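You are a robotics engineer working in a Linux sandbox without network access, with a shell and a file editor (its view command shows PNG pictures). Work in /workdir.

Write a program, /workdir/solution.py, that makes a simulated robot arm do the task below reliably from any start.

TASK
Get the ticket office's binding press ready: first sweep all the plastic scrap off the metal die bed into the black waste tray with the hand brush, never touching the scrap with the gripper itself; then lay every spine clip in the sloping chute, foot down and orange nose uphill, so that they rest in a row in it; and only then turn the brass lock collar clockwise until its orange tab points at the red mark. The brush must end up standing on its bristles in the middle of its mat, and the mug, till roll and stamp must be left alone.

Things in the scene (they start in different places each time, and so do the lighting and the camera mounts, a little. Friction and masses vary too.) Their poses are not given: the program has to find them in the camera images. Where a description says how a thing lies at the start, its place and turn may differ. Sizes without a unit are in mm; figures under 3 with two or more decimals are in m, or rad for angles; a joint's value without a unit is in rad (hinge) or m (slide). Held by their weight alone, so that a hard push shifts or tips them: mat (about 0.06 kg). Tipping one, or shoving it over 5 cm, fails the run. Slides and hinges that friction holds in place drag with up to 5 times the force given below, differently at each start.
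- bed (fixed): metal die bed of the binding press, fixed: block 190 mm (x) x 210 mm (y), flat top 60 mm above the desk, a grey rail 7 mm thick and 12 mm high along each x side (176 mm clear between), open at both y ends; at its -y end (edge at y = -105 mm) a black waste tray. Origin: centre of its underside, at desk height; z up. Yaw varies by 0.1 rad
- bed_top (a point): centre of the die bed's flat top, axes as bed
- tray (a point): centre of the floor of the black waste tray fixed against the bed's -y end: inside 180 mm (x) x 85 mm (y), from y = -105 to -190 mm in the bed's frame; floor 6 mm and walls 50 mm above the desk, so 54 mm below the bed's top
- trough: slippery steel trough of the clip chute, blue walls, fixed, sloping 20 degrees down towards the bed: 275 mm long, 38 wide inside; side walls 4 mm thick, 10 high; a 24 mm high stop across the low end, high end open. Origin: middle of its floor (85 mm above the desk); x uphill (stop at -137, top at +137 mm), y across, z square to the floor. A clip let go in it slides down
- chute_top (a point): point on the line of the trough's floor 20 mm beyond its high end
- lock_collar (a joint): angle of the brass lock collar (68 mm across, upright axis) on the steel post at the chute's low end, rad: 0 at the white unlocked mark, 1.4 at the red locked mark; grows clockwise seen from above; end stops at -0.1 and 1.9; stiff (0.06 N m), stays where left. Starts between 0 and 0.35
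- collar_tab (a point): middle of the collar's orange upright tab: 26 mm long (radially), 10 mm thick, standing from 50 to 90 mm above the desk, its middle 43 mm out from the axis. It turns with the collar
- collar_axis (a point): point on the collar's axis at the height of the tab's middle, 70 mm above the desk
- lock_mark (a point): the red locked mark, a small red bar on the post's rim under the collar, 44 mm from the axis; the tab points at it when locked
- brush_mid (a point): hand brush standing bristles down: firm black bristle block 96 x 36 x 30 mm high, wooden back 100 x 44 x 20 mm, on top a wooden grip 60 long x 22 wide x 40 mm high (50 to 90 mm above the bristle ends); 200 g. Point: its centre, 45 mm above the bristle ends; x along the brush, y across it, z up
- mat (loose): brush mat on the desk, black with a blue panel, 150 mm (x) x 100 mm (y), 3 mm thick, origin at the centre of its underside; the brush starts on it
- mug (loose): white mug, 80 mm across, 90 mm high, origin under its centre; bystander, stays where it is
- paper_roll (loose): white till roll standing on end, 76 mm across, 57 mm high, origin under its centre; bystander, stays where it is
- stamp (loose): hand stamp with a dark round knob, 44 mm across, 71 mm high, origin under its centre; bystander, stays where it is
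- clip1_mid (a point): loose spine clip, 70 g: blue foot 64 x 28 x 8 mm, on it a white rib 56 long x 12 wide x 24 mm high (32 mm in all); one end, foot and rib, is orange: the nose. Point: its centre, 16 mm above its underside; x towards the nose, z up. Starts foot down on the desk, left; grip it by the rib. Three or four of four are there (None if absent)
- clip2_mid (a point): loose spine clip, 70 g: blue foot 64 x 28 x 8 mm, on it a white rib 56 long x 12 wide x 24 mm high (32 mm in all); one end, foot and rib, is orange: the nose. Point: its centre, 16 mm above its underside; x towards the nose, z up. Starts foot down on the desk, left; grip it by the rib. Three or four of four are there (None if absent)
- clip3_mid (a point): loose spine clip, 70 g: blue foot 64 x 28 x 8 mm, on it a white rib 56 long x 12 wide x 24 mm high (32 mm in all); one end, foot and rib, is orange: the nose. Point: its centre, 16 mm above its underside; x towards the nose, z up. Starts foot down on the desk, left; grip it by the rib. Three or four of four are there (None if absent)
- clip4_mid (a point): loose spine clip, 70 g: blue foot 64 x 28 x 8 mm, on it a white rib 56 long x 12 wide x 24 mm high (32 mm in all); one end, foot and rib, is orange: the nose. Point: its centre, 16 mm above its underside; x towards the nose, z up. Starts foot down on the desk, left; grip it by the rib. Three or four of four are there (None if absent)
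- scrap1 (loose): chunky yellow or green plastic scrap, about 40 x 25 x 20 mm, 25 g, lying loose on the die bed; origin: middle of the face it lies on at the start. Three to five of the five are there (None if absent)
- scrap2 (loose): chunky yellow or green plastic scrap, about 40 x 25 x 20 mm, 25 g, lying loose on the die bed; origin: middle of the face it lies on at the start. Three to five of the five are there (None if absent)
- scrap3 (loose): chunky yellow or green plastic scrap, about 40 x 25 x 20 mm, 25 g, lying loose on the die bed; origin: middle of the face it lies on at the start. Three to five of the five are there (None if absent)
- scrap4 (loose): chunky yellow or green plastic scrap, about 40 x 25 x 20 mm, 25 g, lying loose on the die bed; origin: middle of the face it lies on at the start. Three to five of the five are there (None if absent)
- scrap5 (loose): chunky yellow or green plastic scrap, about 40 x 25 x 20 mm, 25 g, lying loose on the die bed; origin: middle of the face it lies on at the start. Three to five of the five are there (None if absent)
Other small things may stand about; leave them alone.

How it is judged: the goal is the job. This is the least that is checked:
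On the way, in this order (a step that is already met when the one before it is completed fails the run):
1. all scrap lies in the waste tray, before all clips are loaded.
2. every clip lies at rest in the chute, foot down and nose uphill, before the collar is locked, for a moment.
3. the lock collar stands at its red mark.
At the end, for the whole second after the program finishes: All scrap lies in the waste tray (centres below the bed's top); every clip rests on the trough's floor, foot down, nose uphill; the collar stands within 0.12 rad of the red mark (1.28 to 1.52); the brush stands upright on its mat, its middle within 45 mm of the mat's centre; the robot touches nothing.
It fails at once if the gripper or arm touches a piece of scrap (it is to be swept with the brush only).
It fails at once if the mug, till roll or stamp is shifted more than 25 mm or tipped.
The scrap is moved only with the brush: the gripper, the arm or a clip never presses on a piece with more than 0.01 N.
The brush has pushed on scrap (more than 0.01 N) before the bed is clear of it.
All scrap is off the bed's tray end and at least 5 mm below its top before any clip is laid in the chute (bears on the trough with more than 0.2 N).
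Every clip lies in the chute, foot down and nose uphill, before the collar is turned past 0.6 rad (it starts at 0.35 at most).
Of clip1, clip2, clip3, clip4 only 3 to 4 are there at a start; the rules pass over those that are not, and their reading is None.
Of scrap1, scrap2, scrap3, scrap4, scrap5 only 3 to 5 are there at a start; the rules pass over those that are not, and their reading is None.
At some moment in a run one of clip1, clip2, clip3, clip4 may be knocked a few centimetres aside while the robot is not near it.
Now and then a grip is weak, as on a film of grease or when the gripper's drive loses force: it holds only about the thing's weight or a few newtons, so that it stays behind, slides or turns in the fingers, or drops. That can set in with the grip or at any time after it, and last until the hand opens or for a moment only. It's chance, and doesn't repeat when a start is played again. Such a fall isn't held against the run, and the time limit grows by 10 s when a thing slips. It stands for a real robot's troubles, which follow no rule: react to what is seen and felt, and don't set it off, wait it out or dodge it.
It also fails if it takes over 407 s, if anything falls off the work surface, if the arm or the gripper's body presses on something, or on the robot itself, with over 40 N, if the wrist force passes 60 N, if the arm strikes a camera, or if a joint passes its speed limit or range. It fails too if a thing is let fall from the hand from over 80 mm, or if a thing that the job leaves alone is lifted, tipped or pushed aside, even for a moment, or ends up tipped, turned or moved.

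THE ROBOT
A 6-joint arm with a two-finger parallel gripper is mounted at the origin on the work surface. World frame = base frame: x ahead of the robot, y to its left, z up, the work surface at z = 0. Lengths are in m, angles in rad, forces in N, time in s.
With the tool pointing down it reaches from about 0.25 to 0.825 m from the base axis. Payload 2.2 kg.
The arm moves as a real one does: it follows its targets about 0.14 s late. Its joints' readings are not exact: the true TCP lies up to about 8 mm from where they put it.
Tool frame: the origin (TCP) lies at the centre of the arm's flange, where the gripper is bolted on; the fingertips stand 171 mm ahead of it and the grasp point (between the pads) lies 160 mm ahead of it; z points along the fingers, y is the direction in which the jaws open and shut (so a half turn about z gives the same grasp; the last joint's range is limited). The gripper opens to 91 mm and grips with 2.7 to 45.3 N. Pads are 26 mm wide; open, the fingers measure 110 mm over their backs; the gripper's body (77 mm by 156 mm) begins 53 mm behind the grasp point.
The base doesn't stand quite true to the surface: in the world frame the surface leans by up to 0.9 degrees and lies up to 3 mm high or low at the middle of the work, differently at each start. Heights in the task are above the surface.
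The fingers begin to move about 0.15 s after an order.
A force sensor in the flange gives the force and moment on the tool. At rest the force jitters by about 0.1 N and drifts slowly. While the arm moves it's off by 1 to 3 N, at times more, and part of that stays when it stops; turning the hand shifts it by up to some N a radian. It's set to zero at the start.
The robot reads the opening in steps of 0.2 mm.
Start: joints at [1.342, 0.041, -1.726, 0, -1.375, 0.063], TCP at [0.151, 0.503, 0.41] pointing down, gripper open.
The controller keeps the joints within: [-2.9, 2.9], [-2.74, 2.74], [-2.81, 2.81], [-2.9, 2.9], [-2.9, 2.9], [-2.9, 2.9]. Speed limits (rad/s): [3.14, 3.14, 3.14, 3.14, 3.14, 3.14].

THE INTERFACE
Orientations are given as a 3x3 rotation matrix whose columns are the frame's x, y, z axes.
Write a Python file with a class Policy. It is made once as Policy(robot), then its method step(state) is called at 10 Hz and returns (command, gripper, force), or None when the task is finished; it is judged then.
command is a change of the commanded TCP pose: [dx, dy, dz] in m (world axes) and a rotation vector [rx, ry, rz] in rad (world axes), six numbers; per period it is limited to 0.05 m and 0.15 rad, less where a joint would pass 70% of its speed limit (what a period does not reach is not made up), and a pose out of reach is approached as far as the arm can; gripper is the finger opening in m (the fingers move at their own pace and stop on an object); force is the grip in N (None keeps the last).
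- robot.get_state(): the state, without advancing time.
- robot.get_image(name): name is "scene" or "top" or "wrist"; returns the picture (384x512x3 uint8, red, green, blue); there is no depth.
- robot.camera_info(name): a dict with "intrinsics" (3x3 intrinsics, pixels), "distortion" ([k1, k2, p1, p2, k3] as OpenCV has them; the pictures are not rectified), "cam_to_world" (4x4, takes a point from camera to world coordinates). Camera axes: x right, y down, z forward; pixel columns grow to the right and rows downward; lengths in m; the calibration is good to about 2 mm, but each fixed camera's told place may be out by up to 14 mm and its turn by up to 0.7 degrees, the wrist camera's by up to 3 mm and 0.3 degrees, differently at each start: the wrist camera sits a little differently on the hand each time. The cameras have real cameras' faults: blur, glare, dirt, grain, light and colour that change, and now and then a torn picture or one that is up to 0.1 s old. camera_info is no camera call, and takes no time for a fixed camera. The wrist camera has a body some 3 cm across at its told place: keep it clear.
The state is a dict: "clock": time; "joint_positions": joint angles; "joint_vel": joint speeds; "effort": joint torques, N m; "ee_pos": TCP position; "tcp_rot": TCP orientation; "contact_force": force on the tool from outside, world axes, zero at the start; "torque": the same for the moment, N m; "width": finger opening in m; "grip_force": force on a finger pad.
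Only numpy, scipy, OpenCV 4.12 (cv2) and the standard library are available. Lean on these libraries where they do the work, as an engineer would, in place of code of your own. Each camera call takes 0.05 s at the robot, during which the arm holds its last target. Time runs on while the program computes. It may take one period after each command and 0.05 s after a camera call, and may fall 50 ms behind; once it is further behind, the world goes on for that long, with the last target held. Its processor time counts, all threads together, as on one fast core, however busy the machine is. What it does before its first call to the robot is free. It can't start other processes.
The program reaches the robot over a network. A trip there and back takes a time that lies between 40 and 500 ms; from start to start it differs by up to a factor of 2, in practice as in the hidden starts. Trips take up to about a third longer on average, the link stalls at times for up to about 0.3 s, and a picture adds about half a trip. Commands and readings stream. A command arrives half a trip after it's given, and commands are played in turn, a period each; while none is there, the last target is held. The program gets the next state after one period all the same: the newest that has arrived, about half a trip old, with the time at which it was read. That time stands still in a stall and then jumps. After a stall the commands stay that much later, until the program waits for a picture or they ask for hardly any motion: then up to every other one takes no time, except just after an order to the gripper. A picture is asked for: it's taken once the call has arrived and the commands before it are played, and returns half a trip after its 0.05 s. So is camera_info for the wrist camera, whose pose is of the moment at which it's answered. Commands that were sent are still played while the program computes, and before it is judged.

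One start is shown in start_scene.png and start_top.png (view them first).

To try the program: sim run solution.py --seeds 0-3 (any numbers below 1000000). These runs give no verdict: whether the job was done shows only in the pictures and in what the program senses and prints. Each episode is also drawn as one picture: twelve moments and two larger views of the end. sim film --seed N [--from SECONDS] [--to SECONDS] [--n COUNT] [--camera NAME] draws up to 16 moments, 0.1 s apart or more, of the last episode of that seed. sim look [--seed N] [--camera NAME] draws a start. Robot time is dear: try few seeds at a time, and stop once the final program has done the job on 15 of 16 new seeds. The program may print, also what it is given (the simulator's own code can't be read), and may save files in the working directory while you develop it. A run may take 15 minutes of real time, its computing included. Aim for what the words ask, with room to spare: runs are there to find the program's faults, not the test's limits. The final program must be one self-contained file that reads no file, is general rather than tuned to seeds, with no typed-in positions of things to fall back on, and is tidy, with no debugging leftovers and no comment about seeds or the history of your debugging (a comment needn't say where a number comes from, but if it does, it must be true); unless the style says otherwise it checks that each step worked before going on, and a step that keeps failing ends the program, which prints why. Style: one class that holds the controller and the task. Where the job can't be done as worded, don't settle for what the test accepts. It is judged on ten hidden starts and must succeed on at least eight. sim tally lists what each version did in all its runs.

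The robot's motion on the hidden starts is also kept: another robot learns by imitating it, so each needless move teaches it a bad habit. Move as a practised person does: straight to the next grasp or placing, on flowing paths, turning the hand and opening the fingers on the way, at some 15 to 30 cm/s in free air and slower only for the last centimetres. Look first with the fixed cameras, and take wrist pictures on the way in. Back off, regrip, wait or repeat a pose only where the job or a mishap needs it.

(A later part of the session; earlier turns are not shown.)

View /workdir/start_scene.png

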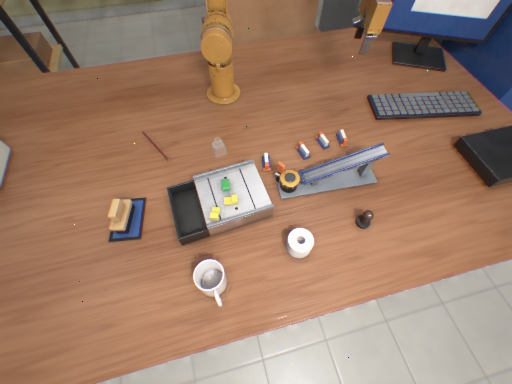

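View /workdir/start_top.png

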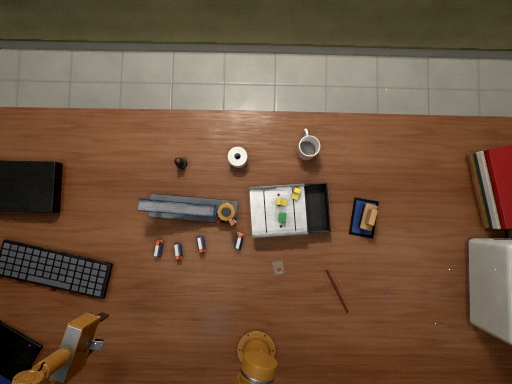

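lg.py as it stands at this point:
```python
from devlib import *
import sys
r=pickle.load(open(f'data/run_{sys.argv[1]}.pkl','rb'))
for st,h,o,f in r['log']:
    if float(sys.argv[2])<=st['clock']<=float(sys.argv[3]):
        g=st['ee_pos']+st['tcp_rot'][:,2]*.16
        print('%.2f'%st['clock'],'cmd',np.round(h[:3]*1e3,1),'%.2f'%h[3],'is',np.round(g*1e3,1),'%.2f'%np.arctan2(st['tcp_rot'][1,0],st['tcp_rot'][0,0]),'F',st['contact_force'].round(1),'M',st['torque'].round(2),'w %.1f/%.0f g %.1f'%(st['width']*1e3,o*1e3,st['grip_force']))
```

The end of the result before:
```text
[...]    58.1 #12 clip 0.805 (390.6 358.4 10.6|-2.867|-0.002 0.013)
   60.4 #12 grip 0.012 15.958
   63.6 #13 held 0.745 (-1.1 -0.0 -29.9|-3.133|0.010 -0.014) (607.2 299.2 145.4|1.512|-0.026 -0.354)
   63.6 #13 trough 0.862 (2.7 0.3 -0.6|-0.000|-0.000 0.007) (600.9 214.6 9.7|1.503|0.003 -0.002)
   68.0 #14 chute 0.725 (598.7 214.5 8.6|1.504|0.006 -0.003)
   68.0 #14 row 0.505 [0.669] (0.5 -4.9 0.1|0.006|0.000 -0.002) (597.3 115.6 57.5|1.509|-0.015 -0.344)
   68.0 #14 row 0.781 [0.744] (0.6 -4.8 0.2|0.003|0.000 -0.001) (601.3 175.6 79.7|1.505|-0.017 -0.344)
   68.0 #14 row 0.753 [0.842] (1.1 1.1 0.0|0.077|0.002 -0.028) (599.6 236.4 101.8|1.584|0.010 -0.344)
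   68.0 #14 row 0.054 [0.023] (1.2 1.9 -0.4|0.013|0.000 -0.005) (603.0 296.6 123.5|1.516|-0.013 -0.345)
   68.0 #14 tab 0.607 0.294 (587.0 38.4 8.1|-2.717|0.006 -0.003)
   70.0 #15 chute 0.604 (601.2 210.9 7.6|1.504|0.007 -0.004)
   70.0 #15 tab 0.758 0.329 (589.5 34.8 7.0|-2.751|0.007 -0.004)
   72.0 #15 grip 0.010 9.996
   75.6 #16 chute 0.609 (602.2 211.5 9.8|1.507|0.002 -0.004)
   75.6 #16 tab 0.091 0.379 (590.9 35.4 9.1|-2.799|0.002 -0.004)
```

```bash
cd /workdir; python3 lg.py 1 10.8 21.8 | cut -c1-170; echo; python3 lg.py 4 40.2 42;  echo; python3 lg.py 1 64.2 66.5; sim film --seed 1 --from 11 --to 22 --n 12 --camera wrist
```

View /workdir/pics/run_1.png

View /workdir/pics/run_3.png

View /workdir/pics/run_4.png

```text
10.81 cmd [ 547.6 -438.6   81. ] 0.04 is [ 547.1 -439.8   81.5] 0.04 F [-6.  -0.1  0.1] M [-0.03  0.01 -0.01] w 60.0/0 g 0.0
10.91 cmd [ 547.6 -438.6   81. ] 0.04 is [ 547.2 -439.5   81.1] 0.04 F [-5.5  0.1  0.3] M [-0.01  0.01 -0.02] w 60.0/0 g 0.0
11.06 cmd [ 547.6 -438.6   81. ] 0.04 is [ 547.5 -439.    80.9] 0.04 F [-5.8  0.2  0.1] M [-0.02  0.02 -0.02] w 53.2/0 g 0.0
11.15 cmd [ 547.6 -438.6   81. ] 0.04 is [ 547.6 -438.8   80.8] 0.04 F [-5.7  0.1 -0.3] M [-0.02  0.01 -0.02] w 43.4/0 g 0.0
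11.27 cmd [ 547.6 -438.6   81. ] 0.04 is [ 547.6 -438.7   80.7] 0.04 F [-5.8 -0.1 -0.2] M [-0.02  0.01 -0.02] w 30.6/0 g 0.0
11.36 cmd [ 547.6 -438.6   81. ] 0.04 is [ 547.6 -438.6   80.6] 0.04 F [-5.3  0.9  1.5] M [ 0.18 -0.13 -0.02] w 21.8/0 g 34.9
11.45 cmd [ 547.6 -438.6   83.3] 0.04 is [ 547.6 -438.6   80.6] 0.04 F [-5.2  0.2  0. ] M [ 0.06 -0.07 -0.02] w 21.8/0 g 34.9
11.53 cmd [ 547.6 -438.6   90.1] 0.04 is [ 547.6 -438.6   80.6] 0.04 F [-5.4  0.2 -0. ] M [ 0.02 -0.03 -0.03] w 21.8/0 g 34.9
11.65 cmd [ 547.6 -438.6  103.8] 0.04 is [ 547.6 -438.7   80.7] 0.04 F [-5.4 -0.8 -0.1] M [-0.19 -0.04 -0.02] w 22.0/0 g 11.6
11.73 cmd [ 548.4 -436.7  122.6] 0.04 is [ 547.6 -438.7   80.7] 0.04 F [-5.6 -0.8 -0.2] M [-0.23  0.   -0.02] w 22.0/0 g 11.5
11.85 cmd [ 550.9 -430.8  142.2] 0.04 is [ 547.6 -438.7   80.7] 0.04 F [-5.5 -0.9 -0. ] M [-0.2  -0.02 -0.01] w 22.0/0 g 11.5
11.95 cmd [ 556.  -418.9  158.2] 0.05 is [ 547.6 -438.7   80.7] 0.04 F [-5.7 -0.9 -0.1] M [-0.21 -0.01 -0.02] w 22.0/0 g 11.5
12.04 cmd [ 563.8 -400.7  168.2] 0.05 is [ 547.6 -438.7   80.7] 0.04 F [-5.3 -0.9 -0.1] M [-0.21 -0.02 -0.03] w 22.0/0 g 11.5
12.16 cmd [ 573.6 -378.2  174. ] 0.06 is [ 547.2 -438.5   80.7] 0.04 F [-4.5 -0.8 -1.7] M [-0.18 -0.11 -0.01] w 22.0/0 g 11.5
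12.23 cmd [ 583.2 -353.2  177.3] 0.07 is [ 544.6 -436.7   83.5] 0.04 F [-6.4  0.6 -1.3] M [-0.13 -0.02 -0.01] w 22.0/0 g 11.5
12.36 cmd [ 590.4 -327.8  179.8] 0.08 is [ 544.1 -435.6  101.3] 0.04 F [-6.1 -0.2 -1.9] M [-0.04  0.03 -0.04] w 22.0/0 g 11.5
12.43 cmd [ 593.9 -301.9  181.4] 0.08 is [ 546.6 -434.8  118. ] 0.04 F [-6.1 -1.5  0.4] M [-0.05  0.   -0.03] w 13.4/0 g 0.0
12.55 cmd [ 593.3 -275.5  181.9] 0.08 is [ 551.7 -428.3  143.3] 0.04 F [-5.3 -0.5  1.6] M [-0.06  0.03 -0.03] w 1.2/0 g 0.0
12.65 cmd [ 589.9 -248.8  181.7] 0.08 is [ 557.9 -415.6  159. ] 0.05 F [-6.3 -0.3  0.9] M [-0.05  0.05 -0.03] w 0.4/0 g 0.0
12.77 cmd [ 584.8 -221.9  181.1] 0.08 is [ 570.4 -394.8  173.5] 0.06 F [-6.9 -1.6  1.5] M [-0.05  0.01 -0.03] w 0.4/0 g 0.0
12.86 cmd [ 579.5 -195.   180.5] 0.08 is [ 580.4 -374.1  180.2] 0.06 F [-6.1 -0.3 -0.1] M [-0.03  0.02 -0.01] w 0.4/0 g 0.0
12.91 cmd [ 574.3 -168.   179.8] 0.08 is [ 585.  -361.6  182. ] 0.07 F [-4.7 -0.5  0.4] M [-0.02  0.01 -0.03] w 0.4/0 g 0.0
13.05 cmd [ 569.2 -142.3  178.5] 0.08 is [ 594.3 -324.7  185.3] 0.08 F [-6.3  0.5  0.6] M [-0.02 -0.01 -0.02] w 0.4/0 g 0.0
13.14 cmd [ 564.8 -120.1  175.4] 0.08 is [ 596.  -300.2  186.6] 0.08 F [-5.9  1.7  1. ] M [-0.02  0.03 -0.03] w 0.4/0 g 0.0
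13.26 cmd [ 561.6 -103.7  169.7] 0.08 is [ 595.3 -269.2  187.2] 0.08 F [-4.8  0.7 -0.6] M [-0.01 -0.   -0.03] w 0.4/0 g 0.0
13.35 cmd [559.7 -94.5 161.6] 0.08 is [ 592.1 -244.7  187.1] 0.08 F [-4.8 -0.5 -0.3] M [-0.01  0.01 -0.02] w 0.4/0 g 0.0
13.46 cmd [558.9 -91.2 152.9] 0.08 is [ 586.8 -215.5  186.6] 0.08 F [-6.  -1.3  0.4] M [-0.01  0.01 -0.01] w 0.4/0 g 0.0
13.56 cmd [558.8 -91.5 145.7] 0.08 is [ 581.5 -188.5  186. ] 0.08 F [-6.1 -1.1  1.1] M [-0.01  0.02 -0.03] w 0.4/0 g 0.0
13.62 cmd [558.9 -92.7 141.3] 0.08 is [ 578.1 -170.7  185.5] 0.08 F [-5.3 -0.5  0.1] M [-0.01  0.01 -0.02] w 0.4/0 g 0.0
13.77 cmd [559.  -93.4 139.4] 0.08 is [ 571.2 -135.3  183.2] 0.09 F [-4.7 -0.2 -0.2] M [ 0.02  0.04 -0.03] w 0.4/0 g 0.0
13.86 cmd [559.  -93.7 138.9] 0.08 is [ 567.5 -116.5  179.7] 0.09 F [-5.6  0.4 -1. ] M [ 0.02  0.04 -0.02] w 0.4/0 g 0.0
13.95 cmd [559.  -93.7 138.9] 0.08 is [ 564.7 -102.9  173.3] 0.09 F [-6.5  0.8  0.4] M [ 0.03  0.01 -0.02] w 0.4/0 g 0.0
14.01 cmd [559.  -93.7 138.9] 0.08 is [562.8 -97.3 167.5] 0.09 F [-5.3 -0.3  0. ] M [ 0.03  0.02 -0.02] w 0.4/0 g 0.0
14.16 cmd [559.  -93.7 138.9] 0.08 is [560.1 -92.1 155.4] 0.08 F [-5.6  0.6  1.3] M [-0.    0.02 -0.02] w 0.4/0 g 0.0
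14.27 cmd [559.  -93.7 138.9] 0.08 is [559.6 -92.1 147.5] 0.08 F [-6.1 -0.4  0.3] M [-0.01  0.02 -0.02] w 0.4/0 g 0.0
14.36 cmd [559.  -93.7 138.9] 0.08 is [559.3 -92.  142.6] 0.08 F [-6.5 -0.1  0.1] M [-0.02  0.02 -0.02] w 0.4/0 g 0.0
14.43 cmd [559.  -93.7 138.9] 0.08 is [559.3 -92.  140.5] 0.08 F [-6.1  0.3 -0.4] M [-0.01  0.01 -0.02] w 0.4/0 g 0.0
14.56 cmd [559.  -93.7 138.9] 0.08 is [559.3 -92.6 139.3] 0.08 F [-6.   0.5 -0.1] M [-0.02  0.01 -0.01] w 0.4/0 g 0.0
14.63 cmd [559.  -93.7 137.9] 0.08 is [559.2 -93.  139.1] 0.08 F [-5.7  0.2 -0. ] M [-0.02  0.01 -0.02] w 0.4/0 g 0.0
14.76 cmd [559.  -93.7 137.9] 0.08 is [559.1 -93.6 138.9] 0.08 F [-5.7  0.5  0.1] M [-0.01  0.02 -0.01] w 0.4/0 g 0.0
14.85 cmd [559.  -93.7 137.9] 0.08 is [559.  -93.8 138.8] 0.08 F [-5.9  0.4  0.4] M [-0.    0.01 -0.01] w 0.4/0 g 0.0
14.96 cmd [559.  -93.7 137.9] 0.08 is [558.9 -94.  138.7] 0.08 F [-5.9  0.4  0.1] M [-0.01  0.   -0.02] w 0.4/0 g 0.0
15.03 cmd [559.  -93.7 137.9] 0.08 is [558.9 -94.  138.7] 0.08 F [-5.8  0.1  0.1] M [-0.01  0.   -0.02] w 0.4/0 g 0.0
15.17 cmd [559.  -93.7 137.9] 0.08 is [558.9 -94.1 138.6] 0.08 F [-6.1  0.2  0.3] M [-0.02  0.02 -0.02] w 0.4/0 g 0.0
15.25 cmd [559.  -93.7 136.9] 0.08 is [558.9 -94.1 138.3] 0.08 F [-5.9  0.3 -0.2] M [-0.01  0.01 -0.01] w 0.4/0 g 0.0
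15.31 cmd [559.  -93.7 136.9] 0.08 is [558.9 -94.1 138. ] 0.08 F [-6.   0.4 -0.3] M [-0.    0.02 -0.01] w 0.4/0 g 0.0
15.45 cmd [559.  -93.7 136.9] 0.08 is [558.8 -94.1 137.6] 0.08 F [-5.7 -0.1  0.1] M [-0.01  0.01 -0.02] w 0.4/0 g 0.0
15.53 cmd [559.  -93.7 136.9] 0.08 is [558.8 -94.1 137.6] 0.08 F [-5.8  0.1 -0. ] M [-0.01  0.02 -0.01] w 0.4/0 g 0.0
15.67 cmd [559.  -93.7 136.9] 0.08 is [558.8 -94.1 137.6] 0.08 F [-5.8 -0.  -0. ] M [-0.02  0.01 -0.02] w 0.4/0 g 0.0
15.75 cmd [559.  -93.7 136.9] 0.08 is [558.8 -94.1 137.6] 0.08 F [-5.9  0.1 -0. ] M [-0.01  0.01 -0.02] w 0.4/0 g 0.0
15.83 cmd [559.  -93.7 135.9] 0.08 is [558.8 -94.1 137.6] 0.08 F [-5.8  0.1  0.1] M [-0.01  0.02 -0.02] w 0.4/0 g 0.0
15.95 cmd [559.  -93.7 135.9] 0.08 is [559.2 -94.1 137.2] 0.08 F [-6.1 -0.1  0.1] M [-0.02  0.02 -0.01] w 0.4/0 g 0.0
16.06 cmd [559.  -93.7 135.9] 0.08 is [559.2 -94.1 136.9] 0.08 F [-6.1 -0.5  0.1] M [-0.01 -0.   -0.02] w 0.4/0 g 0.0
16.15 cmd [559.  -93.7 135.9] 0.08 is [558.6 -94.  136.3] 0.08 F [-5.9 -0.3  0.1] M [-0.01  0.01 -0.03] w 0.4/0 g 0.0
16.27 cmd [559.  -93.7 135.9] 0.08 is [558.6 -94.  136.3] 0.08 F [-6.2 -0.2  0.2] M [-0.02  0.01 -0.02] w 0.4/0 g 0.0
16.33 cmd [559.  -93.7 135.9] 0.08 is [558.6 -94.  136.3] 0.08 F [-6.  -0.2  0.3] M [-0.02  0.01 -0.02] w 0.4/0 g 0.0
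16.47 cmd [559.  -93.7 134.9] 0.08 is [558.7 -94.  136.3] 0.08 F [-6.4 -0.3  0. ] M [-0.02  0.03 -0.03] w 0.4/0 g 0.0
16.56 cmd [559.  -93.7 134.9] 0.08 is [559.  -94.1 135.9] 0.08 F [-6.2 -0.1 -0.2] M [-0.01  0.01 -0.02] w 0.4/0 g 0.0
16.65 cmd [559.  -93.7 134.9] 0.08 is [559.  -94.1 135.7] 0.08 F [-6.1  0.   0.3] M [-0.02  0.01 -0.01] w 0.4/0 g 0.0
16.72 cmd [559.  -93.7 134.9] 0.08 is [559.  -94.1 135.7] 0.08 F [-6.2  0.1  0.4] M [-0.01  0.01 -0.02] w 0.4/0 g 0.0
16.87 cmd [559.  -93.7 134.9] 0.08 is [559.  -94.1 135.7] 0.08 F [-6.2 -0.1  0.4] M [-0.01  0.02 -0.02] w 0.4/0 g 0.0
16.97 cmd [559.  -93.7 134.9] 0.08 is [559.  -94.1 135.7] 0.08 F [-6.2 -0.1  0.4] M [-0.01  0.02 -0.02] w 0.4/0 g 0.0
17.06 cmd [559.  -93.7 133.9] 0.08 is [559.  -94.1 135.6] 0.08 F [-6.3 -0.2  0.7] M [-0.01  0.01 -0.02] w 0.4/0 g 0.0
17.16 cmd [559.  -93.7 133.9] 0.08 is [558.7 -94.  134.6] 0.08 F [-6.1  0.5  0.5] M [-0.01  0.01 -0.02] w 0.4/0 g 0.0
17.27 cmd [559.  -93.7 133.9] 0.08 is [558.6 -94.  134.3] 0.08 F [-6.1  0.4  0.3] M [-0.01  0.01 -0.01] w 0.4/0 g 0.0
17.36 cmd [559.  -93.7 133.9] 0.08 is [558.6 -94.  134.3] 0.08 F [-6.   0.4  0.5] M [-0.01  0.02 -0.01] w 0.4/0 g 0.0
17.45 cmd [559.  -93.7 133.9] 0.08 is [558.6 -94.  134.3] 0.08 F [-6.1  0.6  0.5] M [-0.02  0.01 -0.01] w 0.4/0 g 0.0
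17.54 cmd [559.  -93.7 133.9] 0.08 is [558.6 -94.  134.3] 0.08 F [-6.2  0.5  0.4] M [-0.02  0.01 -0.02] w 0.4/0 g 0.0
17.67 cmd [559.  -93.7 132.9] 0.08 is [558.8 -94.1 134.3] 0.08 F [-6.2  0.4  0.3] M [-0.01  0.01 -0.01] w 0.4/0 g 0.0
17.76 cmd [559.  -93.7 132.9] 0.08 is [559.  -94.1 133.9] 0.08 F [-6.   0.7  0.2] M [-0.   -0.01 -0.02] w 0.4/0 g 0.0
17.86 cmd [559.  -93.7 132.9] 0.08 is [559.  -94.1 133.7] 0.08 F [-5.8  0.8  0.4] M [ 0.    0.01 -0.  ] w 0.4/0 g 0.0
17.94 cmd [559.  -93.7 132.9] 0.08 is [559.  -94.1 133.7] 0.08 F [-6.   0.7  0.5] M [-0.    0.01 -0.01] w 0.4/0 g 0.0
18.06 cmd [559.  -93.7 132.9] 0.08 is [559.  -94.1 133.7] 0.08 F [-5.8  0.7  0.4] M [-0.01  0.01 -0.  ] w 0.4/0 g 0.0
18.14 cmd [559.  -93.7 132.9] 0.08 is [559.  -94.1 133.7] 0.08 F [-6.   0.6  0.2] M [-0.01  0.01 -0.01] w 0.4/0 g 0.0
18.26 cmd [559.  -93.7 131.9] 0.08 is [559.1 -94.1 133.7] 0.08 F [-5.7  0.7  0.5] M [-0.01  0.01 -0.01] w 0.4/0 g 0.0
18.36 cmd [559.  -93.7 131.9] 0.08 is [558.8 -94.1 132.7] 0.08 F [-6.1  0.3  0.4] M [-0.01  0.   -0.01] w 0.4/0 g 0.0
18.42 cmd [559.  -93.7 131.9] 0.08 is [558.6 -94.  132.4] 0.08 F [-6.2  0.2  0.4] M [-0.01  0.01 -0.01] w 0.4/0 g 0.0
18.55 cmd [559.  -93.7 131.9] 0.08 is [558.6 -94.  132.3] 0.08 F [-6.2  0.3  0.4] M [-0.01  0.01 -0.02] w 0.4/0 g 0.0
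18.62 cmd [559.  -93.7 131.9] 0.08 is [558.6 -94.  132.3] 0.08 F [-6.2  0.1  0.3] M [-0.02  0.01 -0.01] w 0.4/0 g 0.0
18.77 cmd [559.  -93.7 131.9] 0.08 is [558.6 -94.  132.3] 0.08 F [-6.   0.4  0.5] M [-0.01  0.02 -0.02] w 0.4/0 g 0.0
18.86 cmd [559.  -93.7 130.9] 0.08 is [558.7 -94.  132.3] 0.08 F [-6.3  0.1  0.6] M [-0.01  0.02 -0.02] w 0.4/0 g 0.0
18.96 cmd [559.  -93.7 130.9] 0.08 is [559.1 -94.1 132. ] 0.08 F [-5.8 -0.3  0.4] M [-0.02 -0.   -0.02] w 0.4/0 g 0.0
19.05 cmd [559.  -93.7 130.9] 0.08 is [559.1 -93.8 131.8] 0.08 F [-5.9 -0.1  0.2] M [-0.01  0.02 -0.03] w 0.4/0 g 0.0
19.16 cmd [559.  -93.7 130.9] 0.08 is [559.1 -93.8 131.7] 0.08 F [-6.  -0.4  0.3] M [-0.01  0.02 -0.02] w 0.4/0 g 0.0
19.26 cmd [559.  -93.7 130.9] 0.08 is [559.1 -93.8 131.7] 0.08 F [-6.1 -0.6  0.2] M [-0.02  0.01 -0.03] w 0.4/0 g 0.0
19.32 cmd [559.  -93.7 130.9] 0.08 is [559.1 -93.8 131.7] 0.08 F [-6.  -0.5  0.2] M [-0.02  0.01 -0.03] w 0.4/0 g 0.0
19.47 cmd [559.  -93.7 129.9] 0.08 is [558.9 -93.8 131.3] 0.08 F [-6.1 -0.8  0.4] M [-0.01  0.01 -0.04] w 0.4/0 g 0.0
19.55 cmd [559.  -93.7 129.9] 0.08 is [558.6 -93.8 130.5] 0.08 F [-5.9 -0.4 -0. ] M [-0.02  0.02 -0.03] w 0.4/0 g 0.0
19.65 cmd [559.  -93.7 129.9] 0.08 is [558.6 -93.8 130.2] 0.08 F [-5.9 -0.4  0.2] M [-0.01  0.   -0.03] w 0.4/0 g 0.0
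19.77 cmd [559.  -93.7 129.9] 0.08 is [558.6 -93.8 130.2] 0.08 F [-6.1 -0.4  0. ] M [-0.    0.01 -0.03] w 0.4/0 g 0.0
19.82 cmd [559.  -93.7 129.9] 0.08 is [558.6 -93.8 130.2] 0.08 F [-6.1 -0.4  0.2] M [-0.01  0.02 -0.03] w 0.4/0 g 0.0
19.96 cmd [559.  -93.7 129.9] 0.08 is [558.6 -93.8 130.2] 0.08 F [-6.2 -0.3  0.3] M [-0.01  0.01 -0.03] w 0.4/0 g 0.0
20.07 cmd [559.  -93.7 138.9] 0.08 is [558.8 -93.8 130.2] 0.08 F [-6.7 -0.5  0.4] M [-0.01  0.02 -0.02] w 0.4/0 g 0.0
20.14 cmd [559.  -93.7 138.9] 0.08 is [559.  -93.8 129.9] 0.08 F [-6.2 -0.2  0.2] M [-0.01  0.02 -0.02] w 0.4/0 g 0.0
20.27 cmd [559.  -93.7 138.9] 0.08 is [559.  -93.8 129.7] 0.08 F [-6.1 -0.1 -0. ] M [-0.01  0.01 -0.02] w 0.4/0 g 0.0
20.35 cmd [559.  -93.7 138.9] 0.08 is [559.  -93.8 129.6] 0.08 F [-6.  -0.4  0. ] M [-0.01  0.02 -0.02] w 0.4/0 g 0.0
20.43 cmd [559.  -93.7 138.9] 0.08 is [559.  -93.8 129.7] 0.08 F [-5.9 -0.2 -0. ] M [-0.01  0.01 -0.02] w 0.4/0 g 0.0
20.54 cmd [559.  -93.7 138.9] 0.08 is [559.  -93.8 129.7] 0.08 F [-6.1 -0.2  0.1] M [-0.01  0.02 -0.02] w 0.4/0 g 0.0
20.66 cmd [559.  -93.7 138.9] 0.08 is [559.1 -93.8 129.6] 0.08 F [-6.3 -0.6 -0. ] M [-0.01  0.03 -0.03] w 0.4/0 g 0.0
20.75 cmd [559.1 -94.8 138.9] 0.08 is [559.2 -93.8 129.1] 0.08 F [-6.3 -0.4  0.1] M [-0.02  0.01 -0.03] w 0.4/0 g 0.0
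20.86 cmd [559.1 -94.8 138.9] 0.08 is [558.6 -93.8 128.3] 0.08 F [-6.1 -0.6 -0.1] M [-0.01  0.02 -0.02] w 0.4/0 g 0.0
20.94 cmd [558.2 -96.9 137.4] 0.08 is [558.6 -93.8 128.3] 0.08 F [-6.  -0.4 -0.1] M [-0.01  0.02 -0.02] w 0.4/0 g 0.0
21.77 cmd [558.2 -96.9 137.4] 0.08 is [558.6 -94.8 137.7] 0.08 F [-5.5 -0.  -0.1] M [-0.01  0.01 -0.02] w 0.4/50 g 0.0

40.40 cmd [479.5 165.9  37.7] -0.08 is [479.2 165.9  37.6] -0.07 F [0.7 5.2 0. ] M [ 0.13 -0.02 -0.05] w 22.0/0 g 0.0
40.51 cmd [479.5 165.9  37.7] -0.08 is [479.2 165.9  37.6] -0.07 F [1.  5.2 0.5] M [ 0.14 -0.09 -0.05] w 12.0/0 g 16.0
40.61 cmd [479.5 165.8  39.7] -0.07 is [479.2 165.9  37.6] -0.07 F [0.7 4.9 1.6] M [ 0.15 -0.03 -0.05] w 12.0/0 g 16.0
40.69 cmd [479.5 165.8  44.9] -0.06 is [479.2 165.9  37.5] -0.07 F [0.7 4.9 1. ] M [ 0.06 -0.05 -0.04] w 12.0/0 g 7.4
40.77 cmd [479.5 165.8  54.7] -0.03 is [479.2 165.9  37.5] -0.07 F [0.7 4.6 0.9] M [ 0.06 -0.05 -0.04] w 12.0/0 g 5.8
40.89 cmd [479.5 165.7  68.4] 0.03 is [479.2 165.9  37.5] -0.07 F [0.5 4.7 0.8] M [ 0.06 -0.04 -0.04] w 12.0/0 g 5.8
41.01 cmd [479.5 165.7  83.9] 0.12 is [479.1 166.1  37.5] -0.07 F [0.8 4.7 1.1] M [ 0.06 -0.04 -0.05] w 12.0/0 g 5.8
41.10 cmd [480.1 165.7  99.3] 0.22 is [479.  166.1  37.5] -0.07 F [0.5 4.8 0.9] M [ 0.08 -0.03 -0.05] w 12.0/0 g 5.8
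41.21 cmd [482.1 165.6 112.7] 0.32 is [478.7 166.4  37.8] -0.07 F [ 0.7  4.9 -1.3] M [ 0.14 -0.08 -0.05] w 12.0/0 g 5.8
41.28 cmd [486.2 165.4 123.8] 0.43 is [477.  166.5  40.9] -0.05 F [ 1.7  4.5 -0.9] M [ 0.1  -0.06 -0.04] w 12.0/0 g 5.8
41.41 cmd [486.2 165.4 123.8] 0.43 is [474.6 166.7  51.9] -0.00 F [1.  4.6 0.1] M [ 0.13 -0.06 -0.04] w 7.8/0 g 0.0
41.48 cmd [481.7 166.2 118.1] 0.43 is [473.  166.3  60.5] 0.04 F [ 0.8  3.9 -0.8] M [ 0.08 -0.03 -0.03] w 1.6/0 g 0.0

64.38 cmd [624.8 285.  169.4] 1.54 is [625.2 284.5 170.5] 1.54 F [ 0.9 -0.4 -1.7] M [-0.29 -0.   -0.02] w 11.8/0 g 16.0
64.46 cmd [624.5 285.7 167.6] 1.54 is [625.2 284.5 170.5] 1.54 F [ 1.2 -0.5 -1.6] M [-0.29  0.01 -0.02] w 11.8/0 g 16.0
64.58 cmd [624.1 286.7 164.9] 1.54 is [625.3 284.5 170.5] 1.54 F [ 1.1 -0.6 -1.6] M [-0.29  0.01 -0.01] w 11.8/0 g 16.0
64.67 cmd [623.8 287.9 161.6] 1.54 is [625.3 284.5 170.5] 1.54 F [ 1.  -0.5 -1.5] M [-0.29  0.01 -0.02] w 11.8/0 g 16.0
64.77 cmd [623.7 289.1 158.3] 1.54 is [625.3 284.5 170.5] 1.54 F [ 1.  -0.4 -1.5] M [-0.29  0.01 -0.02] w 11.8/0 g 16.0
64.87 cmd [623.6 290.1 155.6] 1.54 is [625.4 284.5 170.4] 1.54 F [ 1.2 -0.2 -1.3] M [-0.28  0.   -0.02] w 11.8/0 g 16.0
64.97 cmd [623.6 290.8 153.7] 1.54 is [625.7 284.6 170. ] 1.54 F [ 1.4 -0.2 -1.4] M [-0.3   0.01 -0.01] w 11.8/0 g 16.0
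65.07 cmd [623.6 291.2 152.8] 1.54 is [626.2 285.1 169.2] 1.54 F [ 1.2 -0.4 -1.8] M [-0.29  0.01 -0.02] w 11.8/0 g 16.0
65.17 cmd [623.6 291.3 152.5] 1.54 is [627.1 285.4 167.8] 1.54 F [ 1.3  0.1 -2. ] M [-0.3   0.01 -0.02] w 11.8/0 g 16.0
65.24 cmd [623.6 291.3 152.5] 1.54 is [627.8 285.9 166.5] 1.54 F [ 1.1 -0.3 -1.9] M [-0.3   0.01 -0.02] w 11.8/0 g 16.0
65.37 cmd [623.6 291.3 152.5] 1.54 is [628.3 287.  164.6] 1.54 F [ 0.3 -5.   6.6] M [-0.36  0.08  0.01] w 11.8/26 g 16.1
65.47 cmd [623.6 291.3 152.5] 1.54 is [628.4 287.6 162.9] 1.54 F [-2.7 -7.3 14.2] M [-0.38  0.45  0.15] w 12.0/26 g 16.3
65.57 cmd [623.6 291.3 152.5] 1.54 is [628.8 287.9 162.7] 1.54 F [-4.  -8.8 19.4] M [-0.36  0.72  0.25] w 12.0/26 g 16.5
65.63 cmd [623.6 291.3 152.5] 1.54 is [629.1 288.1 162.5] 1.54 F [-4.6 -9.  20.1] M [-0.35  0.84  0.29] w 12.2/26 g 16.5
65.76 cmd [623.6 290.5 154.7] 1.54 is [629.2 288.3 162.3] 1.54 F [-5.3 -9.1 21.9] M [-0.3   0.9   0.31] w 12.2/26 g 16.7
65.87 cmd [623.5 288.2 160.4] 1.54 is [629.2 288.3 162.3] 1.54 F [-6.8 -9.8 23.1] M [-0.35  1.1   0.39] w 12.2/26 g 16.7
65.97 cmd [622.9 283.7 170.1] 1.52 is [629.3 288.7 161.6] 1.54 F [-0.5 -2.2  4.4] M [-0.28  0.27  0.09] w 13.2/26 g 3.3
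66.07 cmd [622.9 283.7 170.1] 1.52 is [627.  290.3 156. ] 1.54 F [ 0.6 -0.5 -0.9] M [-0.28  0.05 -0.  ] w 21.6/26 g 0.1
66.17 cmd [620.5 283.6 166.6] 1.51 is [625.2 291.  153.2] 1.54 F [ 0.8 -0.  -0.8] M [-0.26  0.06 -0.  ] w 25.6/34 g 0.2
picture: /workdir/pics/part_1_1.png
```

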